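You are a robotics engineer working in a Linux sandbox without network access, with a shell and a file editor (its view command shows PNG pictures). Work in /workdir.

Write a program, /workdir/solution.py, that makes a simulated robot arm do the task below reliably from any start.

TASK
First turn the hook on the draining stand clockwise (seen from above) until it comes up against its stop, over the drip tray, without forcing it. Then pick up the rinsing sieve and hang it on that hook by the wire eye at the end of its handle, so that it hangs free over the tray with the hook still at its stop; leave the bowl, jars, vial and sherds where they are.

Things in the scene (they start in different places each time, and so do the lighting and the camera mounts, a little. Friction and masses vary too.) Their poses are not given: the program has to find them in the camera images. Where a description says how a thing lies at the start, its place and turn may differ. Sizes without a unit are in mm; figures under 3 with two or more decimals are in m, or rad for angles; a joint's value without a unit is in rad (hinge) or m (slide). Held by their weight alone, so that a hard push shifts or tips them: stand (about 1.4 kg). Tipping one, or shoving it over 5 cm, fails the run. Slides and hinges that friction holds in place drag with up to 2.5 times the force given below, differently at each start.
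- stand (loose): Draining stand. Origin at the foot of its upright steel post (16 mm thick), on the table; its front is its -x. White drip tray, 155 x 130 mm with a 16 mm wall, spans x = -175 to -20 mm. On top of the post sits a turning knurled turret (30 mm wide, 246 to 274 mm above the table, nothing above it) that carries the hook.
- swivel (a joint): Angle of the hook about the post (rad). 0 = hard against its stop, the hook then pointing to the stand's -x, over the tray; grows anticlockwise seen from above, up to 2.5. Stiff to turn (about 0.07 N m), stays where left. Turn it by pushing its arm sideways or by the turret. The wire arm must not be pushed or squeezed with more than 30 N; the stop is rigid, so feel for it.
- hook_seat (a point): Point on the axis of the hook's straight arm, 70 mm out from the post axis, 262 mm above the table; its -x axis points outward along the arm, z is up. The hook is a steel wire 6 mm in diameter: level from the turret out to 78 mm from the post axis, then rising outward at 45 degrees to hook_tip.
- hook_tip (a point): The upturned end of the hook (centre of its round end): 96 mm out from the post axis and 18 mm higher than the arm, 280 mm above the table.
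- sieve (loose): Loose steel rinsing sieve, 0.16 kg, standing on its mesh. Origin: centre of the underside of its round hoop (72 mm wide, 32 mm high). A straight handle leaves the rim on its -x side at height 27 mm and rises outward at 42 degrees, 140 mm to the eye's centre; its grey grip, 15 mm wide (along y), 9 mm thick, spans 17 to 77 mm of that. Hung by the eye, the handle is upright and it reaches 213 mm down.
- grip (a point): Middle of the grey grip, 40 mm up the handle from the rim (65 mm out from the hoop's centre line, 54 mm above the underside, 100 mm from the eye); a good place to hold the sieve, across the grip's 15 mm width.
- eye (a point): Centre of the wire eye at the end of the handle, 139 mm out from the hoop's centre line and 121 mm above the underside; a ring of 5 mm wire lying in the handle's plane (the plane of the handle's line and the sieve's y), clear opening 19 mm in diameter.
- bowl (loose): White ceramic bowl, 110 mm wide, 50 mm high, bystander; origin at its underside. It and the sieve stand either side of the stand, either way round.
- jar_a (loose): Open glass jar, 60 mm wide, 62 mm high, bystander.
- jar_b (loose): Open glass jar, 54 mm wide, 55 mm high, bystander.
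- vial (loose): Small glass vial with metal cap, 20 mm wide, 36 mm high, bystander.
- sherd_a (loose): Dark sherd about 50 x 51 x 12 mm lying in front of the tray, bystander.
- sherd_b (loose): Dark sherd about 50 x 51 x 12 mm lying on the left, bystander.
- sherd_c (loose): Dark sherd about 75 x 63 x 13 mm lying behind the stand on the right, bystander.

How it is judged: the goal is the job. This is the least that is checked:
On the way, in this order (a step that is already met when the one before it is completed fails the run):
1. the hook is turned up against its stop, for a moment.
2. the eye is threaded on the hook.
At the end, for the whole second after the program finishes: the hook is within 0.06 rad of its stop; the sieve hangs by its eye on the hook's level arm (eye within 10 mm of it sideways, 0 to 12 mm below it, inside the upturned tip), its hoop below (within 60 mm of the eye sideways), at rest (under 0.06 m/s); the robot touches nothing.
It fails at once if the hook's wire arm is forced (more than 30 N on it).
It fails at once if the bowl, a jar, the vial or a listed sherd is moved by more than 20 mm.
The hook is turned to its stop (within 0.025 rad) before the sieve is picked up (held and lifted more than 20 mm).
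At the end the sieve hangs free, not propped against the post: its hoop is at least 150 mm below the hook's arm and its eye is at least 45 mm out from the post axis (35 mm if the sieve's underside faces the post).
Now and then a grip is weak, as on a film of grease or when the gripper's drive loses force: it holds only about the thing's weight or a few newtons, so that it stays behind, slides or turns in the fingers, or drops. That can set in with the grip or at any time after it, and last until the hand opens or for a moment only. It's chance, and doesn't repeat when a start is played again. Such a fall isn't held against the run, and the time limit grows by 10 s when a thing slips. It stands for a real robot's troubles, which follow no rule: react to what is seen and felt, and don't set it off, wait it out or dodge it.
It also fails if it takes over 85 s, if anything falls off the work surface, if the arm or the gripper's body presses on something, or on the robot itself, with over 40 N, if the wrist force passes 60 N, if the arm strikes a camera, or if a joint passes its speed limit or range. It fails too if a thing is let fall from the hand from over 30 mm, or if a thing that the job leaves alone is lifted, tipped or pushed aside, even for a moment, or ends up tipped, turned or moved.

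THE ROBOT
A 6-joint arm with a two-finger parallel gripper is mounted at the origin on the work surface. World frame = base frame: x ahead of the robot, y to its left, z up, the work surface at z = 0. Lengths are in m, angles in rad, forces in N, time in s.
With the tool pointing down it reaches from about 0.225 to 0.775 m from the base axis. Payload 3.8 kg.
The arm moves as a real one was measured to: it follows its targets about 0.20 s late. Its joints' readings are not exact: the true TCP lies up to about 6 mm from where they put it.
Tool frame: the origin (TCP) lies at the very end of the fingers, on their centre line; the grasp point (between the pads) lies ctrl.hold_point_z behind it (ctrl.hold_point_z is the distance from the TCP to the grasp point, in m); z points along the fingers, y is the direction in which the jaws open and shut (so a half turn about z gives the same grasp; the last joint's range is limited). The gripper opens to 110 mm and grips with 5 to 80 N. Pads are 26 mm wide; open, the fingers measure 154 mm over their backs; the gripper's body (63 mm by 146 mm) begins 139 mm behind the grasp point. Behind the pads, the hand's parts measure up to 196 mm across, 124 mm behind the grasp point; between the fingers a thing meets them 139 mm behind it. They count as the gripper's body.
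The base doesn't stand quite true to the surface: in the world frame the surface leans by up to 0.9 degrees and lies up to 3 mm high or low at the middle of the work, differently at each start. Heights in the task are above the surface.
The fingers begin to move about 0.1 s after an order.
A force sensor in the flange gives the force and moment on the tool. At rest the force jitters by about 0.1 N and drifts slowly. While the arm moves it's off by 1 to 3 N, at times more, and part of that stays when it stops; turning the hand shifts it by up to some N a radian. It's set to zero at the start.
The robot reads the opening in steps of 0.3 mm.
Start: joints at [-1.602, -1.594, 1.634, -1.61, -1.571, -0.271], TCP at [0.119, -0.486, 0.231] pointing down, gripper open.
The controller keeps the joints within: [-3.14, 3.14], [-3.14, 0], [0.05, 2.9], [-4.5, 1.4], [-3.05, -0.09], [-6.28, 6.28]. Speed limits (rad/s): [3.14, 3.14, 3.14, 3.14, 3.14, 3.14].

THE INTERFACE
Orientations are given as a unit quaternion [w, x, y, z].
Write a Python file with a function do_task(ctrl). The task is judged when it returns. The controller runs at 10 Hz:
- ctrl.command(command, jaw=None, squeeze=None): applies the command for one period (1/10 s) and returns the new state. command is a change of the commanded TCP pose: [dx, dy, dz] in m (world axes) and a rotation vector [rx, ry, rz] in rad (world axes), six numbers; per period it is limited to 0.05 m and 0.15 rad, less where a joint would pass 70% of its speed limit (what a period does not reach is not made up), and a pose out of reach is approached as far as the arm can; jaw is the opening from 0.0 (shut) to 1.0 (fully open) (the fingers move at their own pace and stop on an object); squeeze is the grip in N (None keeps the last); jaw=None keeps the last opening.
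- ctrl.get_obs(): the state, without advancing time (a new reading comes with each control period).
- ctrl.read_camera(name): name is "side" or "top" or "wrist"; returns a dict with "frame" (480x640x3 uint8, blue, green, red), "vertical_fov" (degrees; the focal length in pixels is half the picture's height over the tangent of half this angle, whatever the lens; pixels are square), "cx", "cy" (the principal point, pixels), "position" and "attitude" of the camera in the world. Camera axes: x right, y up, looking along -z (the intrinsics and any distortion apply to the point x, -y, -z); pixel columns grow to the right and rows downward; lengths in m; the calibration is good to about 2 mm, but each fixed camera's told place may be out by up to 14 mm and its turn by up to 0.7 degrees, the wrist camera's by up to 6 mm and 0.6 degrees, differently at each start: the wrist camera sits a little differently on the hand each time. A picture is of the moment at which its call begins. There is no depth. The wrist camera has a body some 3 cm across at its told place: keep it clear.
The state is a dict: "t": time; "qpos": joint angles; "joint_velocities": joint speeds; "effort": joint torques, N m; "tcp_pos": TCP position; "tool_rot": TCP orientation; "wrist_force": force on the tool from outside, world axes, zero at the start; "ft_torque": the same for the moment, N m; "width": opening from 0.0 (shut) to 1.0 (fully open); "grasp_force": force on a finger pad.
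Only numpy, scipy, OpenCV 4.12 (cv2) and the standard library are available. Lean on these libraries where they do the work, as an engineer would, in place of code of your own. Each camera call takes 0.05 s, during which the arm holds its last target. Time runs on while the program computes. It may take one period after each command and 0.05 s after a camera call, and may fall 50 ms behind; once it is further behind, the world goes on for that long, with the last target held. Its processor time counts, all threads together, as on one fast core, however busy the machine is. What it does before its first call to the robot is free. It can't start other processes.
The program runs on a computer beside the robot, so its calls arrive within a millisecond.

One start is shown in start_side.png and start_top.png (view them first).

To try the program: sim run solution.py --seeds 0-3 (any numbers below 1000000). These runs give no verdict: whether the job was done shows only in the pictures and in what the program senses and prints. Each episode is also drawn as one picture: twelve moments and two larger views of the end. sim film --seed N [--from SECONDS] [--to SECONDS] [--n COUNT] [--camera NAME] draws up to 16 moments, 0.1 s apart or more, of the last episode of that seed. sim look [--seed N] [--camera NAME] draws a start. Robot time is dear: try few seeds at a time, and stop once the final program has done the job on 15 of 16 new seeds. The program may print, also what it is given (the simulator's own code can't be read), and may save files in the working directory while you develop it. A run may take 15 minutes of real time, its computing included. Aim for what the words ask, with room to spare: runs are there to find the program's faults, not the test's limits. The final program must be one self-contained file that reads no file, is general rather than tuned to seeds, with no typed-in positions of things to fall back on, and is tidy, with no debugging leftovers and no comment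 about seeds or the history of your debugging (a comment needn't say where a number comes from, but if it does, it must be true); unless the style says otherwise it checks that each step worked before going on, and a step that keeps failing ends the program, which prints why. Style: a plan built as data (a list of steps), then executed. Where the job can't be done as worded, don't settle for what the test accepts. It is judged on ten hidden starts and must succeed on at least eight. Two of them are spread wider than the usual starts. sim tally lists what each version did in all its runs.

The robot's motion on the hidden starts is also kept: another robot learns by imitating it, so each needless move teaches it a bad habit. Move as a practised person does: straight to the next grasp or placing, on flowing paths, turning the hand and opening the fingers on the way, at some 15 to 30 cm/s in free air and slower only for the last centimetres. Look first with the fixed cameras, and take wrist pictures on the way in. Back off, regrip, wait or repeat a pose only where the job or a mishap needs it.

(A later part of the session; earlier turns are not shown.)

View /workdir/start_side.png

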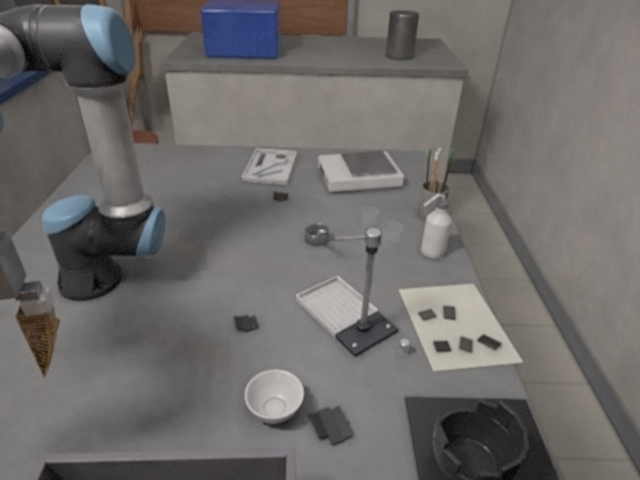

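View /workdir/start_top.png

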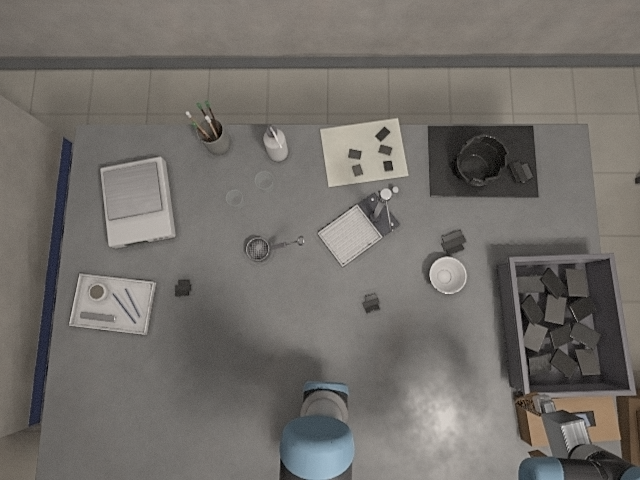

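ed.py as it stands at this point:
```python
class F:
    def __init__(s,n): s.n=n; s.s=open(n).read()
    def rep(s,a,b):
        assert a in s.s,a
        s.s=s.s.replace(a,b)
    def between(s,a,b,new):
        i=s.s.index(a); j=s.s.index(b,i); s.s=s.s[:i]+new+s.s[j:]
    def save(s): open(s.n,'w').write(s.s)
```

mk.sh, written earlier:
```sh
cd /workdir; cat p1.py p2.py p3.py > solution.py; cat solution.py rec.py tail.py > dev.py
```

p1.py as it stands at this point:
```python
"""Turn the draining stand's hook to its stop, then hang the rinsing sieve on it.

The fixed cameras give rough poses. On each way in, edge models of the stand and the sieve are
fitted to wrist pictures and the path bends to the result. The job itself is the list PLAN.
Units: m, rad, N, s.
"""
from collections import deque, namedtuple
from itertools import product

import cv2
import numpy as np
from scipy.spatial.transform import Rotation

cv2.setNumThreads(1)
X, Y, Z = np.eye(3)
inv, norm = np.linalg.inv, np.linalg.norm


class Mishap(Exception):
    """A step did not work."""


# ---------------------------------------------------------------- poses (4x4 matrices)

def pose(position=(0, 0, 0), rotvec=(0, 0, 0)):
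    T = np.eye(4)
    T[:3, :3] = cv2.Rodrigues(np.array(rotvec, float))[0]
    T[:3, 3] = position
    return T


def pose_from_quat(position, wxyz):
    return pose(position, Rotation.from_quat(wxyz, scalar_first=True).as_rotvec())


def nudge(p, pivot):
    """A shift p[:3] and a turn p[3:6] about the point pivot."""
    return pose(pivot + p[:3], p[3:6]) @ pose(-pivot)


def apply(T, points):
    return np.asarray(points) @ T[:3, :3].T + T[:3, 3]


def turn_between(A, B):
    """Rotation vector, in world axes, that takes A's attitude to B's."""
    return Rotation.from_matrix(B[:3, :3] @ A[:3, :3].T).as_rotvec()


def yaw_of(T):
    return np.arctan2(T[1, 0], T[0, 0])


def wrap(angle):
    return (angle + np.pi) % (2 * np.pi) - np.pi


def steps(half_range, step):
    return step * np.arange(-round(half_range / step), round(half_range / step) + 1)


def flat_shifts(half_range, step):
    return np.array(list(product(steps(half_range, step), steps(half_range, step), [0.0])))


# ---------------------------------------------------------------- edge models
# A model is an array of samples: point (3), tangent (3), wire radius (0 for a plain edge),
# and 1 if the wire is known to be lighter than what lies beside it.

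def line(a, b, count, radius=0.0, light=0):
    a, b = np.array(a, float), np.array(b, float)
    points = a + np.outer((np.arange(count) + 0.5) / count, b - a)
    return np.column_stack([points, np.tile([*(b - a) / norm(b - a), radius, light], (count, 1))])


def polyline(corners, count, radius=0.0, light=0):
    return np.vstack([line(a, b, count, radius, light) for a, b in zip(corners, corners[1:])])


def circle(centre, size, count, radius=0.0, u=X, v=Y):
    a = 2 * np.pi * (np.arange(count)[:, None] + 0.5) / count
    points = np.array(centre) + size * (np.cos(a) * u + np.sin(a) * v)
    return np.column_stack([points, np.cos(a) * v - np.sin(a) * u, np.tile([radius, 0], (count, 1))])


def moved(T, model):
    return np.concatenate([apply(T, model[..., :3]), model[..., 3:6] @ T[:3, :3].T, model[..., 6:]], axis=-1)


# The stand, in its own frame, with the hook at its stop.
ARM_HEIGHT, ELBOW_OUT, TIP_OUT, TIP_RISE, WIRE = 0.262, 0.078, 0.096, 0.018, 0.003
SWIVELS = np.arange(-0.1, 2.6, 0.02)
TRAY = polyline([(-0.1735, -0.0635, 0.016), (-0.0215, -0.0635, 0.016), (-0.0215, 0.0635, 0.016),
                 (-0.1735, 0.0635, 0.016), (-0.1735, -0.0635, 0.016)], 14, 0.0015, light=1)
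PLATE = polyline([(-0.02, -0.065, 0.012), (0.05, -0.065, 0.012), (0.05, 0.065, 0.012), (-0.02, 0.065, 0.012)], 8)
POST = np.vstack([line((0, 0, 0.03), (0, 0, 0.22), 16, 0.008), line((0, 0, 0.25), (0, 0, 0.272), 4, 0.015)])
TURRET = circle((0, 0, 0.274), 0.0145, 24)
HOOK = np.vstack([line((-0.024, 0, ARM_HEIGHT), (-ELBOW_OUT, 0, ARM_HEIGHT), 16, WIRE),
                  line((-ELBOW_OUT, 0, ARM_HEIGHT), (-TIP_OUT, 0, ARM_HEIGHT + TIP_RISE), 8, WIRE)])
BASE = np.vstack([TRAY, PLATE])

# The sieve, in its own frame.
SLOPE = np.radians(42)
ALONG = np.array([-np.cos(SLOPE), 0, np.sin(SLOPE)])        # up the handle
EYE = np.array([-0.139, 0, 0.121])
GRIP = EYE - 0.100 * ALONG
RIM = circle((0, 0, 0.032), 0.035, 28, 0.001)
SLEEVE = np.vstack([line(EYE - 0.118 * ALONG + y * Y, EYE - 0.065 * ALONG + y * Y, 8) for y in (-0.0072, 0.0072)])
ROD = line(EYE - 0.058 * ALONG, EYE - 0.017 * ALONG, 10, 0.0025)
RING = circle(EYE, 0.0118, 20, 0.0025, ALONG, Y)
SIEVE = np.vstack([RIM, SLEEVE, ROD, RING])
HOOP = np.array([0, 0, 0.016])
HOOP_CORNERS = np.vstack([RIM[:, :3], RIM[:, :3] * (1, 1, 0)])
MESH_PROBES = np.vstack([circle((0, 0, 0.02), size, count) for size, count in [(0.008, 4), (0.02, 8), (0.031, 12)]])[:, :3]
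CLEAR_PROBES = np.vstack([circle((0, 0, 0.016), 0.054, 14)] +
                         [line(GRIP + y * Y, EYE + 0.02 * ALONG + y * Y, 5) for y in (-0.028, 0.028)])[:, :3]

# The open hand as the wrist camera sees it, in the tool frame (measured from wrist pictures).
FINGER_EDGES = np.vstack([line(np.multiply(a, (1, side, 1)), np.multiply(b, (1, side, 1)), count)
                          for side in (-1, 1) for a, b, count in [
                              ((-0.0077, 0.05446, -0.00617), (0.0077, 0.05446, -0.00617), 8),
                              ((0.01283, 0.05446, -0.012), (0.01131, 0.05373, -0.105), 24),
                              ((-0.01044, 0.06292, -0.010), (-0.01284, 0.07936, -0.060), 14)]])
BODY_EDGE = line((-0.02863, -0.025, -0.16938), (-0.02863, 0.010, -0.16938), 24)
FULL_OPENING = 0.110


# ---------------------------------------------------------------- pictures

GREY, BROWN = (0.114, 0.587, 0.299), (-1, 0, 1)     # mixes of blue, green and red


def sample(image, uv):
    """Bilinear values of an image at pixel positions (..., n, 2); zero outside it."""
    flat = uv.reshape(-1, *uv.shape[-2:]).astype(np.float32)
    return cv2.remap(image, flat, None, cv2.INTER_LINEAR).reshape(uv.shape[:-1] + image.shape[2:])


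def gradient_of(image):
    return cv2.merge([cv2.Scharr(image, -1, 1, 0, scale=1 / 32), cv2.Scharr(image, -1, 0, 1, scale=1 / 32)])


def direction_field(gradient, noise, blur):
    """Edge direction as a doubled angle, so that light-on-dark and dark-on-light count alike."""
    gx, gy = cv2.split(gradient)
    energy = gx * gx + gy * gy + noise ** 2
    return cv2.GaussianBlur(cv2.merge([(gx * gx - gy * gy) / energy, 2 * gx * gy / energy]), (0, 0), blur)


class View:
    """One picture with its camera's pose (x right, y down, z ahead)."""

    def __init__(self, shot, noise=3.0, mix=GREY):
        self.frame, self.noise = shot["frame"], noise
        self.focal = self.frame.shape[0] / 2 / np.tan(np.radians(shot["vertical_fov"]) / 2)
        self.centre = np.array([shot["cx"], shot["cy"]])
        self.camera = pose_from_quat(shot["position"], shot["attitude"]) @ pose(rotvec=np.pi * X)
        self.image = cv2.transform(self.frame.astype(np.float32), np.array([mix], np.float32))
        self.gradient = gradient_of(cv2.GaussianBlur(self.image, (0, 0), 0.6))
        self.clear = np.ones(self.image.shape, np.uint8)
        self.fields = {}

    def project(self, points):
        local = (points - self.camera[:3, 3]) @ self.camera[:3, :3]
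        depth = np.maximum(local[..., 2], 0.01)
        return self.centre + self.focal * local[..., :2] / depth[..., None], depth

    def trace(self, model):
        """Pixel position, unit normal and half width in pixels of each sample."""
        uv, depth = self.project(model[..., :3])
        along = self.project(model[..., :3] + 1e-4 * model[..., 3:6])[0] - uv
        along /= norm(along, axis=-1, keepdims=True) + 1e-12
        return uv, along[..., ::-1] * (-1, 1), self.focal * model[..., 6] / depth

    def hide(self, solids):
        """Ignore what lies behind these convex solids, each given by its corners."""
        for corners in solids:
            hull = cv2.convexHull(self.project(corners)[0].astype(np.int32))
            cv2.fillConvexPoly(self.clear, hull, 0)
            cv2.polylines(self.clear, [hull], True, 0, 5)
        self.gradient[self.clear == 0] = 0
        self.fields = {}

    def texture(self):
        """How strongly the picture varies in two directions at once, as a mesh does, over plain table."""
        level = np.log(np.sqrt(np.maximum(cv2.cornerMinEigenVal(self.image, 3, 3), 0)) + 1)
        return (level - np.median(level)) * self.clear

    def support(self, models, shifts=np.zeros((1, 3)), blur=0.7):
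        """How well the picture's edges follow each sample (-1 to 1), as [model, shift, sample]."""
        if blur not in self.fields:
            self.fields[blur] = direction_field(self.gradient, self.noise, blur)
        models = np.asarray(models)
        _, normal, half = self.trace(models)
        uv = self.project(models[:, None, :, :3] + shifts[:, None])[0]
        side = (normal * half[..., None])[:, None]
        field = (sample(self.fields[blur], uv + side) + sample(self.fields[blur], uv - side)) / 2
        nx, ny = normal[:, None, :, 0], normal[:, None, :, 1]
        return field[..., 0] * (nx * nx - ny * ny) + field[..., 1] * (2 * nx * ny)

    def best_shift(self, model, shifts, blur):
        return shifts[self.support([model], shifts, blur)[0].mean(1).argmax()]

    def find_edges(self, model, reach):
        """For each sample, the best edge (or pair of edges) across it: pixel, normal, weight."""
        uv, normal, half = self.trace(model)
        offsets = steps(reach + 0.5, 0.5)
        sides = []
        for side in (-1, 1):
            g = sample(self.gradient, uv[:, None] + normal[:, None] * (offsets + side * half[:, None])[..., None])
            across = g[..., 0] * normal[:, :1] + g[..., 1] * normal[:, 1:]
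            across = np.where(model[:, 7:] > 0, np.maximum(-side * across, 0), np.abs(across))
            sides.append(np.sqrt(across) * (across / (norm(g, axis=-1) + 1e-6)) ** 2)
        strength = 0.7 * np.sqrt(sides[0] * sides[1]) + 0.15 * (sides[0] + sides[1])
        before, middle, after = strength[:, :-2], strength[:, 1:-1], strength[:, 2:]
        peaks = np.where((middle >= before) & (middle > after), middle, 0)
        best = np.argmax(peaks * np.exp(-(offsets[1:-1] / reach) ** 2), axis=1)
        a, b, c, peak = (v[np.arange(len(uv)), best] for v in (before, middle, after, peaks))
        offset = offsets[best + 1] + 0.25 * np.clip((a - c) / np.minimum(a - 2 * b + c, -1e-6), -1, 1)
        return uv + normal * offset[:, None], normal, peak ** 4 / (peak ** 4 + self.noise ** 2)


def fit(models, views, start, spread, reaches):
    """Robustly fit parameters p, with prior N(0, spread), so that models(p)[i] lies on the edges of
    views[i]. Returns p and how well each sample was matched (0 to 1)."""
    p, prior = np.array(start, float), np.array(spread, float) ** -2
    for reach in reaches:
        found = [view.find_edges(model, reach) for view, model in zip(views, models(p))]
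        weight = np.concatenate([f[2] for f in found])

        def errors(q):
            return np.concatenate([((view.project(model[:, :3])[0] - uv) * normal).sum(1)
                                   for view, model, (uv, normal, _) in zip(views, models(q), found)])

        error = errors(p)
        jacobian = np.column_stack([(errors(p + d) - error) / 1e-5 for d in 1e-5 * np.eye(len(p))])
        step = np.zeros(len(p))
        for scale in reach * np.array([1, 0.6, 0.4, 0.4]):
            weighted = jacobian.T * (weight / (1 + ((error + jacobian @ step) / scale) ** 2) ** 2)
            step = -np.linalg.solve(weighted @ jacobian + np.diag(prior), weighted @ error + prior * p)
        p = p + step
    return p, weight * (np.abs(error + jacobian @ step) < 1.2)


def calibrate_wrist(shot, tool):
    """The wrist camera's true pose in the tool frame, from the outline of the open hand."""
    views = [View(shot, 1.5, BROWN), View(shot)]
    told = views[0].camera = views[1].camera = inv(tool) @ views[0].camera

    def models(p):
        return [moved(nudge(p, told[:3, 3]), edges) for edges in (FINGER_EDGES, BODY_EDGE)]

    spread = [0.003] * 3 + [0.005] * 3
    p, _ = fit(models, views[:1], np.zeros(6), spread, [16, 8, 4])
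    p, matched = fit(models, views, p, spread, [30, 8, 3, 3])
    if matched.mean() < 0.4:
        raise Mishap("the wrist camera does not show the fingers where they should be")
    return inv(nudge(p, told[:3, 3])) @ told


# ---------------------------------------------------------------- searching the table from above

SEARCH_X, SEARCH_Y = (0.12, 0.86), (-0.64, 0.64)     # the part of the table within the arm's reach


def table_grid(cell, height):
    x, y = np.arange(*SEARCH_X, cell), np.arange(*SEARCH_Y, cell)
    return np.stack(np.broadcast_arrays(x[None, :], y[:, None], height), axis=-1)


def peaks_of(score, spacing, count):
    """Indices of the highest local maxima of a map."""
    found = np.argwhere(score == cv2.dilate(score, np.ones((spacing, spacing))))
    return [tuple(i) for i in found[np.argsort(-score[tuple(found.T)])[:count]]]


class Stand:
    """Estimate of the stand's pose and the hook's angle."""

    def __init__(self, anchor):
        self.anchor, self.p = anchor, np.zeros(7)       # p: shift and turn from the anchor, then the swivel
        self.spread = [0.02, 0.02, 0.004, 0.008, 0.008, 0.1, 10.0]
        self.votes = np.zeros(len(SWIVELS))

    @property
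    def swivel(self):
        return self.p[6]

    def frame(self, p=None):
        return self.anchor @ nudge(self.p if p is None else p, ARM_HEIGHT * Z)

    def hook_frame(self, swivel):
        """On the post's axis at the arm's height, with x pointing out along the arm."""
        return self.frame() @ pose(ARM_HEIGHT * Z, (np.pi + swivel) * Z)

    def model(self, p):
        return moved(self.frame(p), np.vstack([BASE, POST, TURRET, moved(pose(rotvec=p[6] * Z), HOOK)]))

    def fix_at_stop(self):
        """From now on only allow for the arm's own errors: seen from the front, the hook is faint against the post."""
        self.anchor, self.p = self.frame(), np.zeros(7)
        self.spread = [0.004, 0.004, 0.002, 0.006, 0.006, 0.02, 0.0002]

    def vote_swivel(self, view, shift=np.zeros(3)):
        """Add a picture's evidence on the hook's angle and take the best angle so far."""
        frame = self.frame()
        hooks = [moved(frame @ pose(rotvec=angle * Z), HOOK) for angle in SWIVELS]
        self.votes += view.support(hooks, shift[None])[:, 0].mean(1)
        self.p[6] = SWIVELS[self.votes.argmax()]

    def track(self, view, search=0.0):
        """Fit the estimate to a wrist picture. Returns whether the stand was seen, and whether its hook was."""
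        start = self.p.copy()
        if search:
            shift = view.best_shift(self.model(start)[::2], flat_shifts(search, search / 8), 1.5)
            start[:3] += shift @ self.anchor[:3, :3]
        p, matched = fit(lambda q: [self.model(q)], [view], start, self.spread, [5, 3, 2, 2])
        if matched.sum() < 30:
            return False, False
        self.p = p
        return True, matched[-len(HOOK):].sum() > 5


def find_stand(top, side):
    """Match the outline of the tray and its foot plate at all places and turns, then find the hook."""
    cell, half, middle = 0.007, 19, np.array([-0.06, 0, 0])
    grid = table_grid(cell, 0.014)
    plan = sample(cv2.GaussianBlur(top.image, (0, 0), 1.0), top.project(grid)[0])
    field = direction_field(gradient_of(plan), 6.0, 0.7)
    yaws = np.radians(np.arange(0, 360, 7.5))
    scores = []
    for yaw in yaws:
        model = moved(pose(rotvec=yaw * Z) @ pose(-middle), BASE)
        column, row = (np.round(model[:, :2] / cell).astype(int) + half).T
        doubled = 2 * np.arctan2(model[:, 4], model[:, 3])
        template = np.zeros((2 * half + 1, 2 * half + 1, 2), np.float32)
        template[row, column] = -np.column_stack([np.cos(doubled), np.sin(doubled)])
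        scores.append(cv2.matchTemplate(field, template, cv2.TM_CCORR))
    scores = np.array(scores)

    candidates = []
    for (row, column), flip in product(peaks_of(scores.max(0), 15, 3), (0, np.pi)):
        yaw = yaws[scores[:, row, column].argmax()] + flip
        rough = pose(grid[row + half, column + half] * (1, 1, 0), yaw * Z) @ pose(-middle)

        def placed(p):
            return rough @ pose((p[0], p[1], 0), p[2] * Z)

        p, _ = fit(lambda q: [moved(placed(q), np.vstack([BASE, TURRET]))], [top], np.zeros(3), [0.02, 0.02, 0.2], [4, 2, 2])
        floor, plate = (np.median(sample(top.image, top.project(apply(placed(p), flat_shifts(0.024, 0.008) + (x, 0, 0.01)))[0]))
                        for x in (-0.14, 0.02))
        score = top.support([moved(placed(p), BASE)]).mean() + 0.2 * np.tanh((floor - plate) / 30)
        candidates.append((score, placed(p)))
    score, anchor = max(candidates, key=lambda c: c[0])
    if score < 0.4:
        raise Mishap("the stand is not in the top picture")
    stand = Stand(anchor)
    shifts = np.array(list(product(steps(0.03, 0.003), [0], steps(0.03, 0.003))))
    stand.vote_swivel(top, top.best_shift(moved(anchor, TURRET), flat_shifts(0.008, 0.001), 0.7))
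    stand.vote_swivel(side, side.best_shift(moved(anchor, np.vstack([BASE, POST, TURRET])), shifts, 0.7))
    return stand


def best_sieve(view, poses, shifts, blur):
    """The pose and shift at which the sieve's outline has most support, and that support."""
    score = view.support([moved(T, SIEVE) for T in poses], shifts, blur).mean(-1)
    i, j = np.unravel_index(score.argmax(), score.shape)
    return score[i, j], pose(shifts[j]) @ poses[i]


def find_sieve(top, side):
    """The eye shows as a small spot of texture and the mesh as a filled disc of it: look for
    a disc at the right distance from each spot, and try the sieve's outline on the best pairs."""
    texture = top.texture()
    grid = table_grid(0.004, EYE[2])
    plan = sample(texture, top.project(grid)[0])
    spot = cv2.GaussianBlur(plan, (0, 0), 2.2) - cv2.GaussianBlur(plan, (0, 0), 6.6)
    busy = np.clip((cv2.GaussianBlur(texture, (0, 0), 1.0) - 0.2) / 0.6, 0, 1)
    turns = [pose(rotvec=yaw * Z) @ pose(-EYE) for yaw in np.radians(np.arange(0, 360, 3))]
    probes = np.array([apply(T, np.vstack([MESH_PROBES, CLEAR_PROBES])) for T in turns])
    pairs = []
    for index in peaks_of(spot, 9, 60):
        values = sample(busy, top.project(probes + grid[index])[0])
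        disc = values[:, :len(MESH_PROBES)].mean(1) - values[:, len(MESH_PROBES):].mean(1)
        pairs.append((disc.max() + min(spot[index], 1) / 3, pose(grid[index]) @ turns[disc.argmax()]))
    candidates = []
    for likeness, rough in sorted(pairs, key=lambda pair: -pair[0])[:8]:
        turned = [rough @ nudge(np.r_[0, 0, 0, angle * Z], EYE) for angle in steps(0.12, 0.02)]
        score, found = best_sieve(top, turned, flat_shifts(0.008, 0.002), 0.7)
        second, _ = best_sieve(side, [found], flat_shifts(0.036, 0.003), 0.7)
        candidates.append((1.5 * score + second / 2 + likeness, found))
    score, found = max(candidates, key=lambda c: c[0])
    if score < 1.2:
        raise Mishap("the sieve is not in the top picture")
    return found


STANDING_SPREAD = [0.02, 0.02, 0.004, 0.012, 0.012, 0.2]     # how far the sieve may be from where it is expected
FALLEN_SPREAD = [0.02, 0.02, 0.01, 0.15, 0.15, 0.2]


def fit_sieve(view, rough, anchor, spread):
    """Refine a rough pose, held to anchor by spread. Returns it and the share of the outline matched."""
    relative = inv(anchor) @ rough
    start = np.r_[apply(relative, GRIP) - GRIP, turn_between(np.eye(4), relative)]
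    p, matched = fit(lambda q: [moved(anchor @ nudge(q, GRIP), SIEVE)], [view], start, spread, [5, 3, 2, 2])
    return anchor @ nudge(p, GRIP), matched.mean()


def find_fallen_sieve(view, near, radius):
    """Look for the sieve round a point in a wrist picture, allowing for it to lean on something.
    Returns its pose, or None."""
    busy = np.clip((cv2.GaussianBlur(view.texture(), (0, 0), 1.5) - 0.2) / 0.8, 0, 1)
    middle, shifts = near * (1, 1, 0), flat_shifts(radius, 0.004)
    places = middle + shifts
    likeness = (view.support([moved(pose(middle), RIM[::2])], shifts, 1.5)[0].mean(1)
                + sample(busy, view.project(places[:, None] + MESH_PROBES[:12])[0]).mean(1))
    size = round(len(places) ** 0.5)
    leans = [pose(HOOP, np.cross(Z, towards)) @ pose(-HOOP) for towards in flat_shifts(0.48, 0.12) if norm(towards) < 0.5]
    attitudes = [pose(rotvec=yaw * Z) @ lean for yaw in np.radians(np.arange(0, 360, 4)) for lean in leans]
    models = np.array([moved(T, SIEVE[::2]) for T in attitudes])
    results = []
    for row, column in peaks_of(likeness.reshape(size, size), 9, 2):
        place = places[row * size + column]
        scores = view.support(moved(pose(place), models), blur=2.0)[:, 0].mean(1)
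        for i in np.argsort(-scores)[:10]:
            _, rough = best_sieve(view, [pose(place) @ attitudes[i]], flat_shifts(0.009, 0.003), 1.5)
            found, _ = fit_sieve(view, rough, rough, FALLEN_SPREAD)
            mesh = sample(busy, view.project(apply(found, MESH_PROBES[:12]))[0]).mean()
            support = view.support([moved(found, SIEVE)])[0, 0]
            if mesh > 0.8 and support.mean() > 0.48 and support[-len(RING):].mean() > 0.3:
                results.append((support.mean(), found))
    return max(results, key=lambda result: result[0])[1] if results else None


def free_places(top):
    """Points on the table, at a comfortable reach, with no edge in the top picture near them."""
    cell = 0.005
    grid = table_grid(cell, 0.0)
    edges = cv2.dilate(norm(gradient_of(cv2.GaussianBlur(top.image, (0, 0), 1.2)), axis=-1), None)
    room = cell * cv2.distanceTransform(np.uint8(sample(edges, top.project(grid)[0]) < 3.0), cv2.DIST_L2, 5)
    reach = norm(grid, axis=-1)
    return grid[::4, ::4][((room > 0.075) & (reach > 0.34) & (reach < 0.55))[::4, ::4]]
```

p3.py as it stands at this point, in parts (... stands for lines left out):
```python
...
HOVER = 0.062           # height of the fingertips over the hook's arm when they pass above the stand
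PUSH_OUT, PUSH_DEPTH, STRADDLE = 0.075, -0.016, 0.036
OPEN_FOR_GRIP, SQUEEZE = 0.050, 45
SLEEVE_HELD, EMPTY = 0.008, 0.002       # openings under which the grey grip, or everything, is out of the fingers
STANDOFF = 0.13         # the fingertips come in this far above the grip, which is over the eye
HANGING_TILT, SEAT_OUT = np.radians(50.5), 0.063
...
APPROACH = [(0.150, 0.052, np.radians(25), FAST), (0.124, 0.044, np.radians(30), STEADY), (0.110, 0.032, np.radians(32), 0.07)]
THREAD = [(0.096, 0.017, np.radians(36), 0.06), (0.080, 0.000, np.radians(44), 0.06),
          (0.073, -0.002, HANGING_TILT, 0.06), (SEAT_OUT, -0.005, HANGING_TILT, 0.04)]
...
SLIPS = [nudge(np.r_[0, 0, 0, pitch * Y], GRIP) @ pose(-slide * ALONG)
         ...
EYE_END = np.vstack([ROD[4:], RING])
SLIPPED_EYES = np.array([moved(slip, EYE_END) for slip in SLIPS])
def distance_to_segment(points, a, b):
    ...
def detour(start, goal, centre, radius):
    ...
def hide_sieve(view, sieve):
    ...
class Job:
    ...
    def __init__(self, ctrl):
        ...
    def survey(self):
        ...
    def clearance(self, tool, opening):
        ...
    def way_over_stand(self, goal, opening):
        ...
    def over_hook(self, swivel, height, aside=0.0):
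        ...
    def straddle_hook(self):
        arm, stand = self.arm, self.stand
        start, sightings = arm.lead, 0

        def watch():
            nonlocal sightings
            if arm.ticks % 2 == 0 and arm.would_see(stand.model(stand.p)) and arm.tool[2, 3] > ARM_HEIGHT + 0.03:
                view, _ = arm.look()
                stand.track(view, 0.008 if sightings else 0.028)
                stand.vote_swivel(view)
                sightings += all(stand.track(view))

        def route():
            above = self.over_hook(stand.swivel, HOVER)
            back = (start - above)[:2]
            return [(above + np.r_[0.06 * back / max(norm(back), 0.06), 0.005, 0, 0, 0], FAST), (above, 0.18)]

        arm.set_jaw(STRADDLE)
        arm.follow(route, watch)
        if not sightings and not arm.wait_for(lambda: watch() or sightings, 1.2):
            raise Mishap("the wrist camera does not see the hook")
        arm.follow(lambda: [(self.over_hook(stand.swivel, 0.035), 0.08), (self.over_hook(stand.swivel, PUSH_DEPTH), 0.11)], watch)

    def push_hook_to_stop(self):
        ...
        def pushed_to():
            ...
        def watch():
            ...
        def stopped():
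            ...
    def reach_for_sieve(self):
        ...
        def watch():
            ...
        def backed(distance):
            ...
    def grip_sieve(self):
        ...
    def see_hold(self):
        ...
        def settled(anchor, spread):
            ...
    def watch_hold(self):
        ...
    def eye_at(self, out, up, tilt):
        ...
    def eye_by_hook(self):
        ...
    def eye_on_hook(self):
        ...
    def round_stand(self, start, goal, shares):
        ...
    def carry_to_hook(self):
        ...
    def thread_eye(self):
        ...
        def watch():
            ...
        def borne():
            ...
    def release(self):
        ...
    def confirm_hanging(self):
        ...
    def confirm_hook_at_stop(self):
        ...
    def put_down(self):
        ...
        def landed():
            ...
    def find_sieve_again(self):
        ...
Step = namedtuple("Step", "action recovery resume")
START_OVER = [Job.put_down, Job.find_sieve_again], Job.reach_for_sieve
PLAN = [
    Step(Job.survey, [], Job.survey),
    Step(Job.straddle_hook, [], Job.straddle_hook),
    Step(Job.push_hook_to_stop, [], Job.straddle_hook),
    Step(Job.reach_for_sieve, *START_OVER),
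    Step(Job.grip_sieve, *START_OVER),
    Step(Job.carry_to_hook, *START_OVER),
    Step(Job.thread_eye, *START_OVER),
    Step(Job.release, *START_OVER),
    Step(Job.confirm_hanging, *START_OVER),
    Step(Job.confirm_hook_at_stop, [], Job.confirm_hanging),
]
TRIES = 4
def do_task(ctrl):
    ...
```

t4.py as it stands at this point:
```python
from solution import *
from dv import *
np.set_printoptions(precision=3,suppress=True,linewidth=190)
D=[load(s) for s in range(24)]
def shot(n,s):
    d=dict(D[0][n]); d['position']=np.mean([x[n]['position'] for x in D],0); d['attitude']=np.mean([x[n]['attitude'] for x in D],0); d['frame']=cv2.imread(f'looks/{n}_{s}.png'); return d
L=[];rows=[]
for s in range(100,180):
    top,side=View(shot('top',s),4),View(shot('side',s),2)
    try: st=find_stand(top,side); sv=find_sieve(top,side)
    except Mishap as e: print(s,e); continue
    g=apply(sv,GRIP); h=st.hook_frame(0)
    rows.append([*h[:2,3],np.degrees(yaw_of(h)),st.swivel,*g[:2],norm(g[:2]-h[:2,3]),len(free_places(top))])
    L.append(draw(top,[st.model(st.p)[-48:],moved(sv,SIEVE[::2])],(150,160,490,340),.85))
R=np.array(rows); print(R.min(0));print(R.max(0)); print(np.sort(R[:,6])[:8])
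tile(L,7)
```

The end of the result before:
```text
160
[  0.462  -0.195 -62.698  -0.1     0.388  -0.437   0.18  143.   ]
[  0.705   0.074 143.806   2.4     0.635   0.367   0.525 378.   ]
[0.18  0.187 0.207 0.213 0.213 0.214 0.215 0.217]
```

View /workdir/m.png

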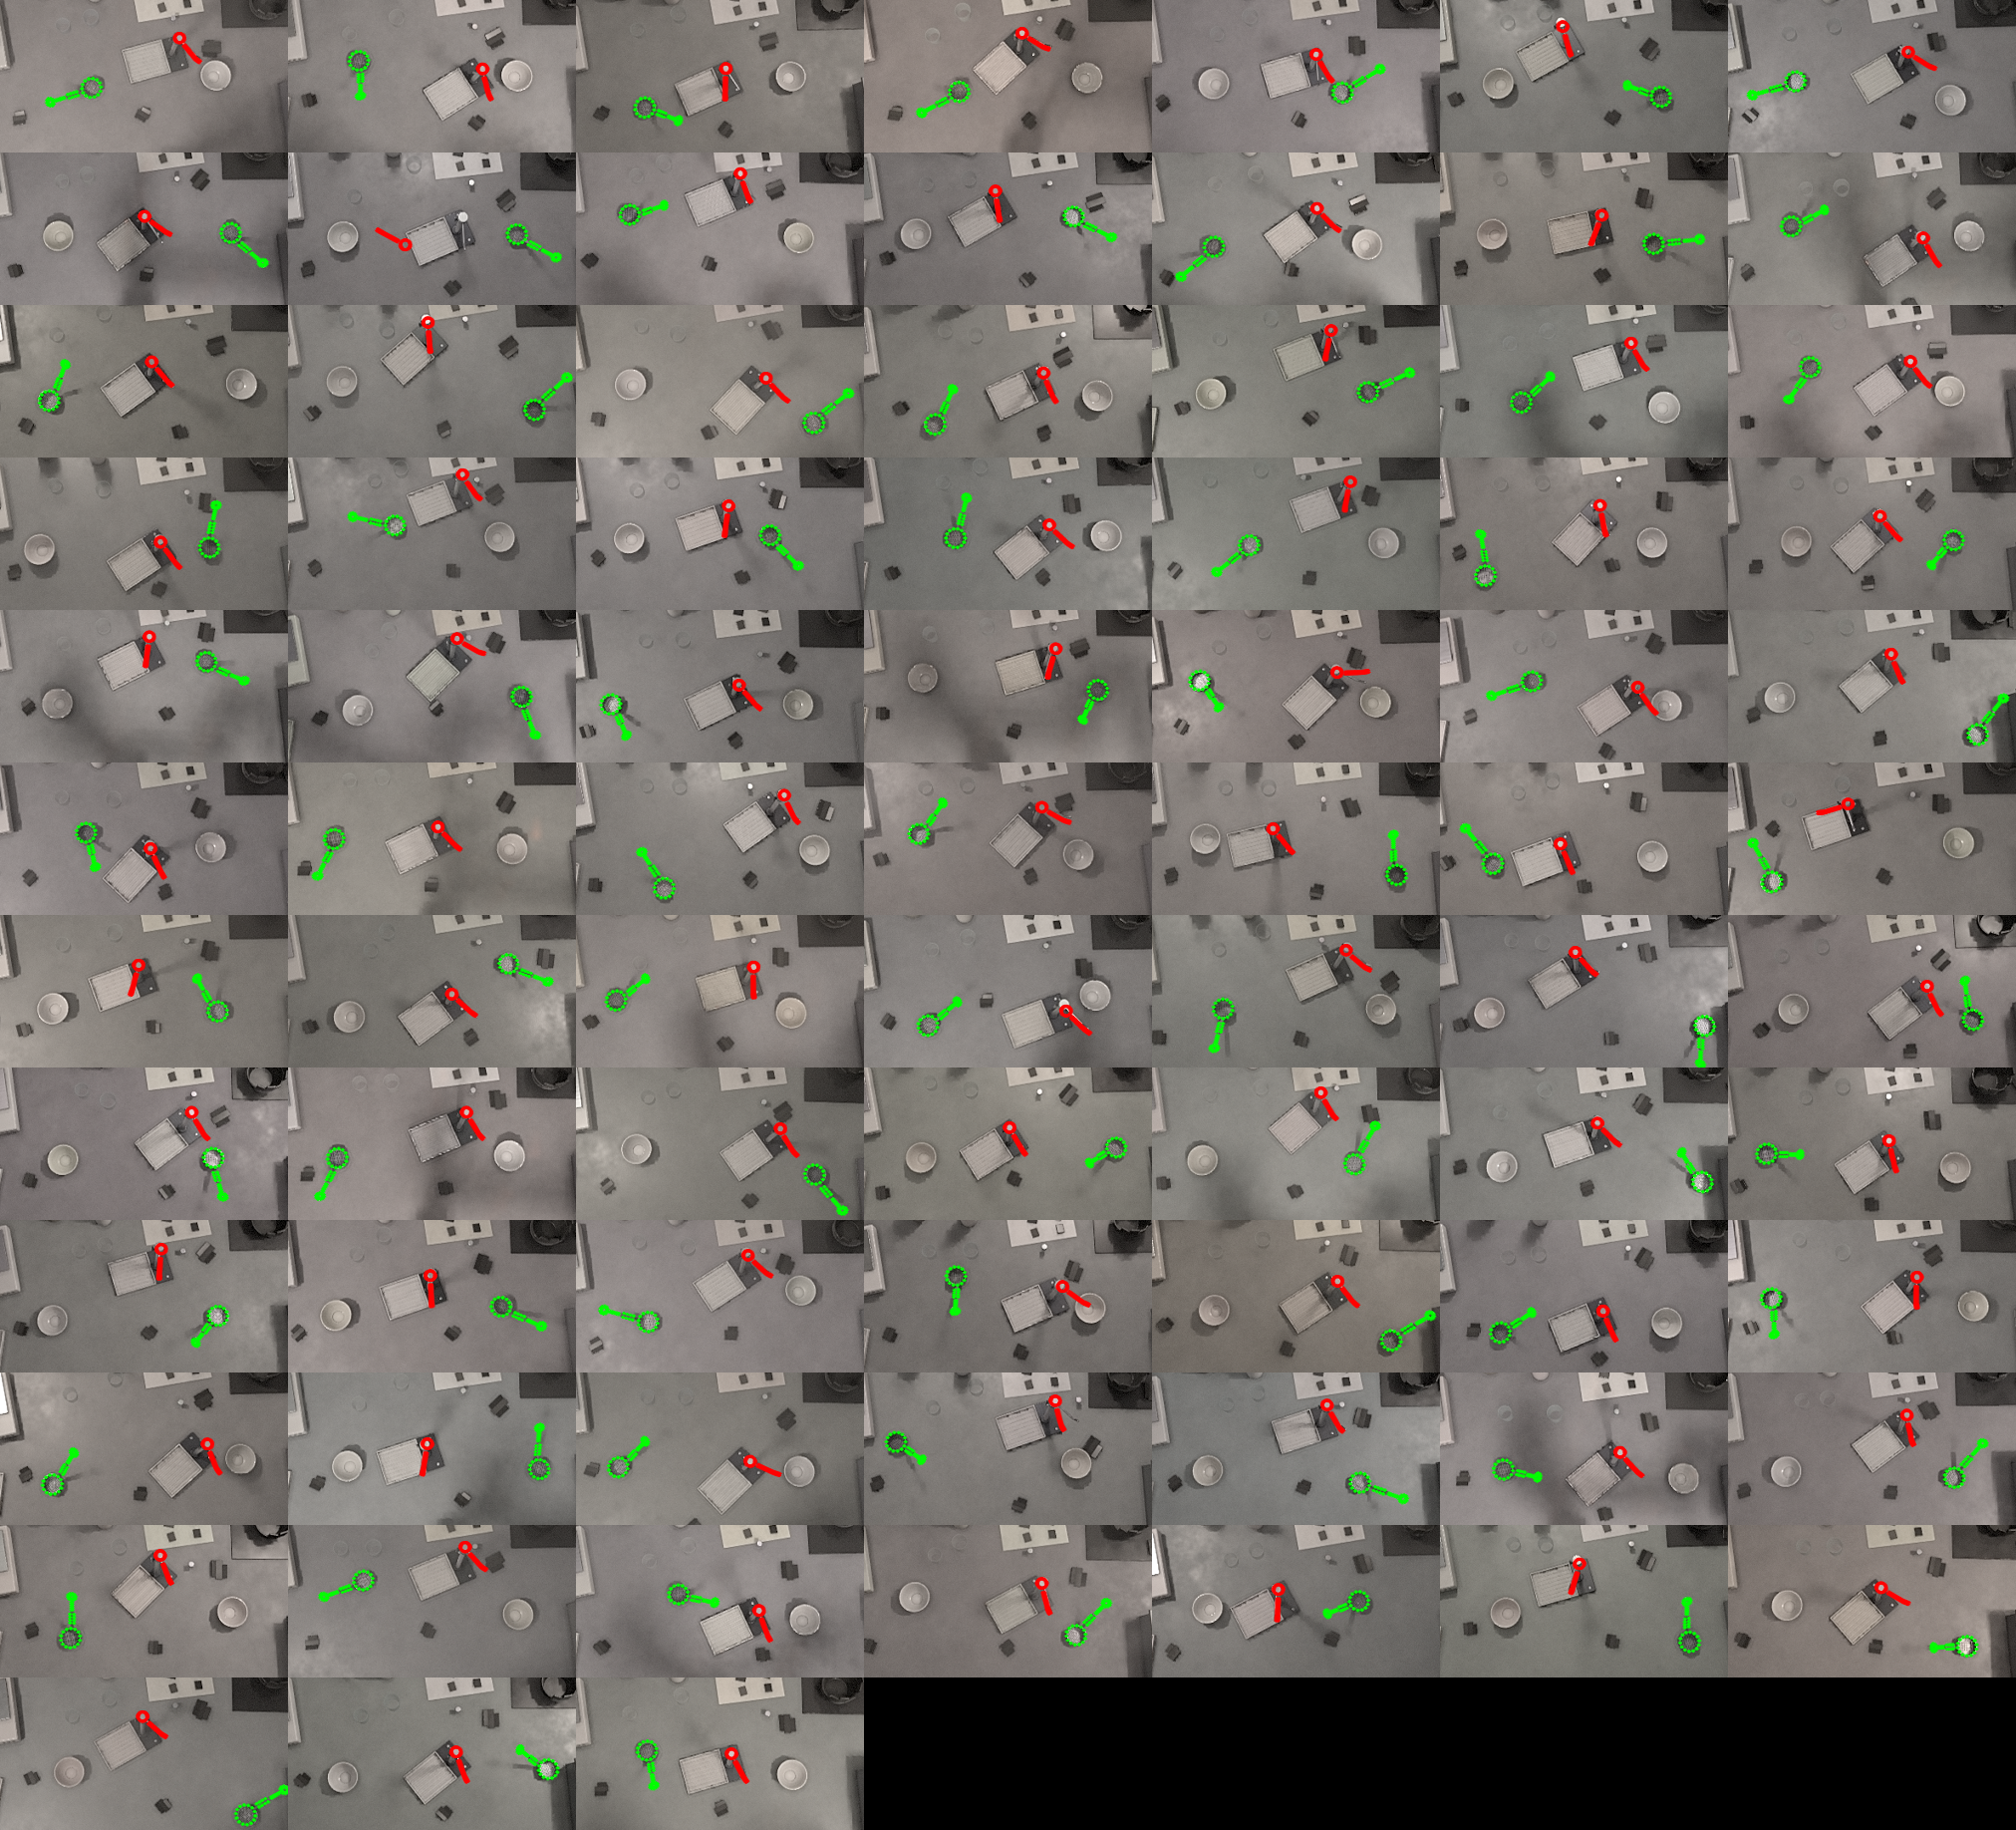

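```bash
cd /workdir; python3 - <<'E'
from ed import F
f=F('p1.py')
f.between("def find_stand(","def best_sieve",'''def find_stand(top, side):
    """Match the white tray and its dark foot plate at all places and turns, then find the hook."""
    cell, half, middle = 0.007, 19, np.array([-0.06, 0, 0])
    grid = table_grid(cell, 0.014)
    plan = sample(cv2.GaussianBlur(top.image, (0, 0), 1.0), top.project(grid)[0])
    features = np.dstack([direction_field(gradient_of(plan), 6.0, 0.7), np.tanh((plan - np.median(plan)) / 30)])
    floor, plate = (flat_shifts(0.05, 0.01) * (size, 1, 0) + (x, 0, 0) for x, size in [(-0.1, 1.2), (0.018, 0.45)])
    yaws = np.radians(np.arange(0, 360, 7.5))
    scores = []
    for yaw in yaws:
        turned = pose(rotvec=yaw * Z) @ pose(-middle)
        outline = moved(turned, BASE)
        doubled = 2 * np.arctan2(outline[:, 4], outline[:, 3])
        template = np.zeros((2 * half + 1, 2 * half + 1, 3), np.float32)
        for points, channel, value in [(outline, 0, -np.cos(doubled)), (outline, 1, -np.sin(doubled)),
                                       (apply(turned, floor), 2, 0.2), (apply(turned, plate), 2, -0.2)]:
            column, row = (np.round(points[:, :2] / cell).astype(int) + half).T
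            np.add.at(template, (row, column, channel), value / len(points))
        scores.append(cv2.matchTemplate(features, template, cv2.TM_CCORR))
    turn, row, column = np.unravel_index(np.argmax(scores), np.shape(scores))
    rough = [pose(grid[row + half, column + half] * (1, 1, 0), (yaws[turn] + angle) * Z) @ pose(-middle) for angle in steps(0.12, 0.02)]
    score, anchor = top.best_pose(np.vstack([BASE, TURRET]), rough, flat_shifts(0.012, 0.002))
    if score < 0.3:
        raise Mishap("the stand is not in the top picture")
    stand = Stand(anchor)
    _, from_side = side.best_pose(np.vstack([BASE, POST, TURRET]), [anchor], flat_shifts(0.033, 0.003)[:, [0, 2, 1]])
    stand.vote_swivel(top, top.best_pose(TURRET, [anchor], flat_shifts(0.008, 0.001))[1], 0.5)
    stand.vote_swivel(side, from_side, 0.5)
    return stand


''')
f.between("def best_sieve","def find_sieve","")
f.between("    def best_shift(","    def find_edges",'''    def best_pose(self, model, poses, shifts, blur=0.7):
        """Of these poses, each tried with these small shifts, the one with most support: (support, pose)."""
        score = self.support([moved(T, model) for T in poses], shifts, blur).mean(-1)
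        i, j = np.unravel_index(score.argmax(), score.shape)
        return score[i, j], pose(shifts[j]) @ poses[i]

''')
f.between("    def vote_swivel(","    def track(",'''    def vote_swivel(self, view, frame, weight=1.0):
        """Add a picture's evidence on the hook's angle and take the best angle so far."""
        self.votes += weight * view.support([moved(frame @ pose(rotvec=angle * Z), HOOK) for angle in SWIVELS])[:, 0].mean(1)
        self.p[6] = SWIVELS[self.votes.argmax()]

''')
f.rep("self.votes = np.zeros(len(SWIVELS))","self.votes = np.where(SWIVELS < 0.3, -np.inf, 0)      # the hook does not start at its stop")
f.rep("""            shift = view.best_shift(self.model(start)[::2], flat_shifts(search, search / 8), 1.5)
            start[:3] += shift @ self.anchor[:3, :3]
""","""            _, shift = view.best_pose(self.model(start)[::2], [np.eye(4)], flat_shifts(search, search / 8), 1.5)
            start[:3] += shift[:3, 3] @ self.anchor[:3, :3]
""")
import re
f.s=re.sub(r'best_sieve\((\w+), ',r'\1.best_pose(SIEVE, ',f.s).replace("0.002), 0.7)","0.002))").replace("0.003), 0.7)","0.003))")
f.save()
f=F('p3.py')
f.s=re.sub(r'best_sieve\((\w+), ',r'\1.best_pose(SIEVE, ',f.s)
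f.rep("""                stand.track(view, 0.008 if sightings else 0.028)
                stand.vote_swivel(view)
                sightings += all(stand.track(view))
""","""                before = stand.swivel
                if stand.track(view, 0.008 if sightings else 0.032)[0]:
                    stand.vote_swivel(view, stand.frame())
                    seen = all(stand.track(view))
                    sightings = seen + (sightings if abs(stand.swivel - before) < 0.1 else 0)
""")
f.rep("""        if not sightings and not arm.wait_for(lambda: watch() or sightings, 1.2):
            raise Mishap("the wrist camera does not see the hook")
""","""        if sightings < 2:
            arm.follow(lambda: route()[1:], watch, within=0.01)
            if not arm.wait_for(lambda: watch() or sightings >= 2, 1.0):
                raise Mishap("the wrist camera does not see the hook")
""")
f.save()
E
sh mk.sh; sed -i 's/L.append(draw(top,\[st.model(st.p)\[-48:\],moved(sv,SIEVE\[::2\])\],(150,160,490,340),.85))/c=top.project(h[:3,3]*(1,1,.5))[0].astype(int); L.append(draw(top,[st.model(st.p)[-48::2],st.model(st.p)[:80:3]],(c[0]-75,c[1]-35,c[0]+45,c[1]+65),1.6))/; s/tile(L,7)/tile(L,10)/' t4.py; OMP_NUM_THREADS=1 python3 t4.py
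```

View /workdir/m.png

```text
[  0.475  -0.197 107.292   0.84    0.388  -0.437   0.18  143.   ]
[  0.71    0.074 143.646   2.04    0.635   0.367   0.525 378.   ]
[0.18  0.188 0.205 0.213 0.214 0.215 0.216 0.222]
```

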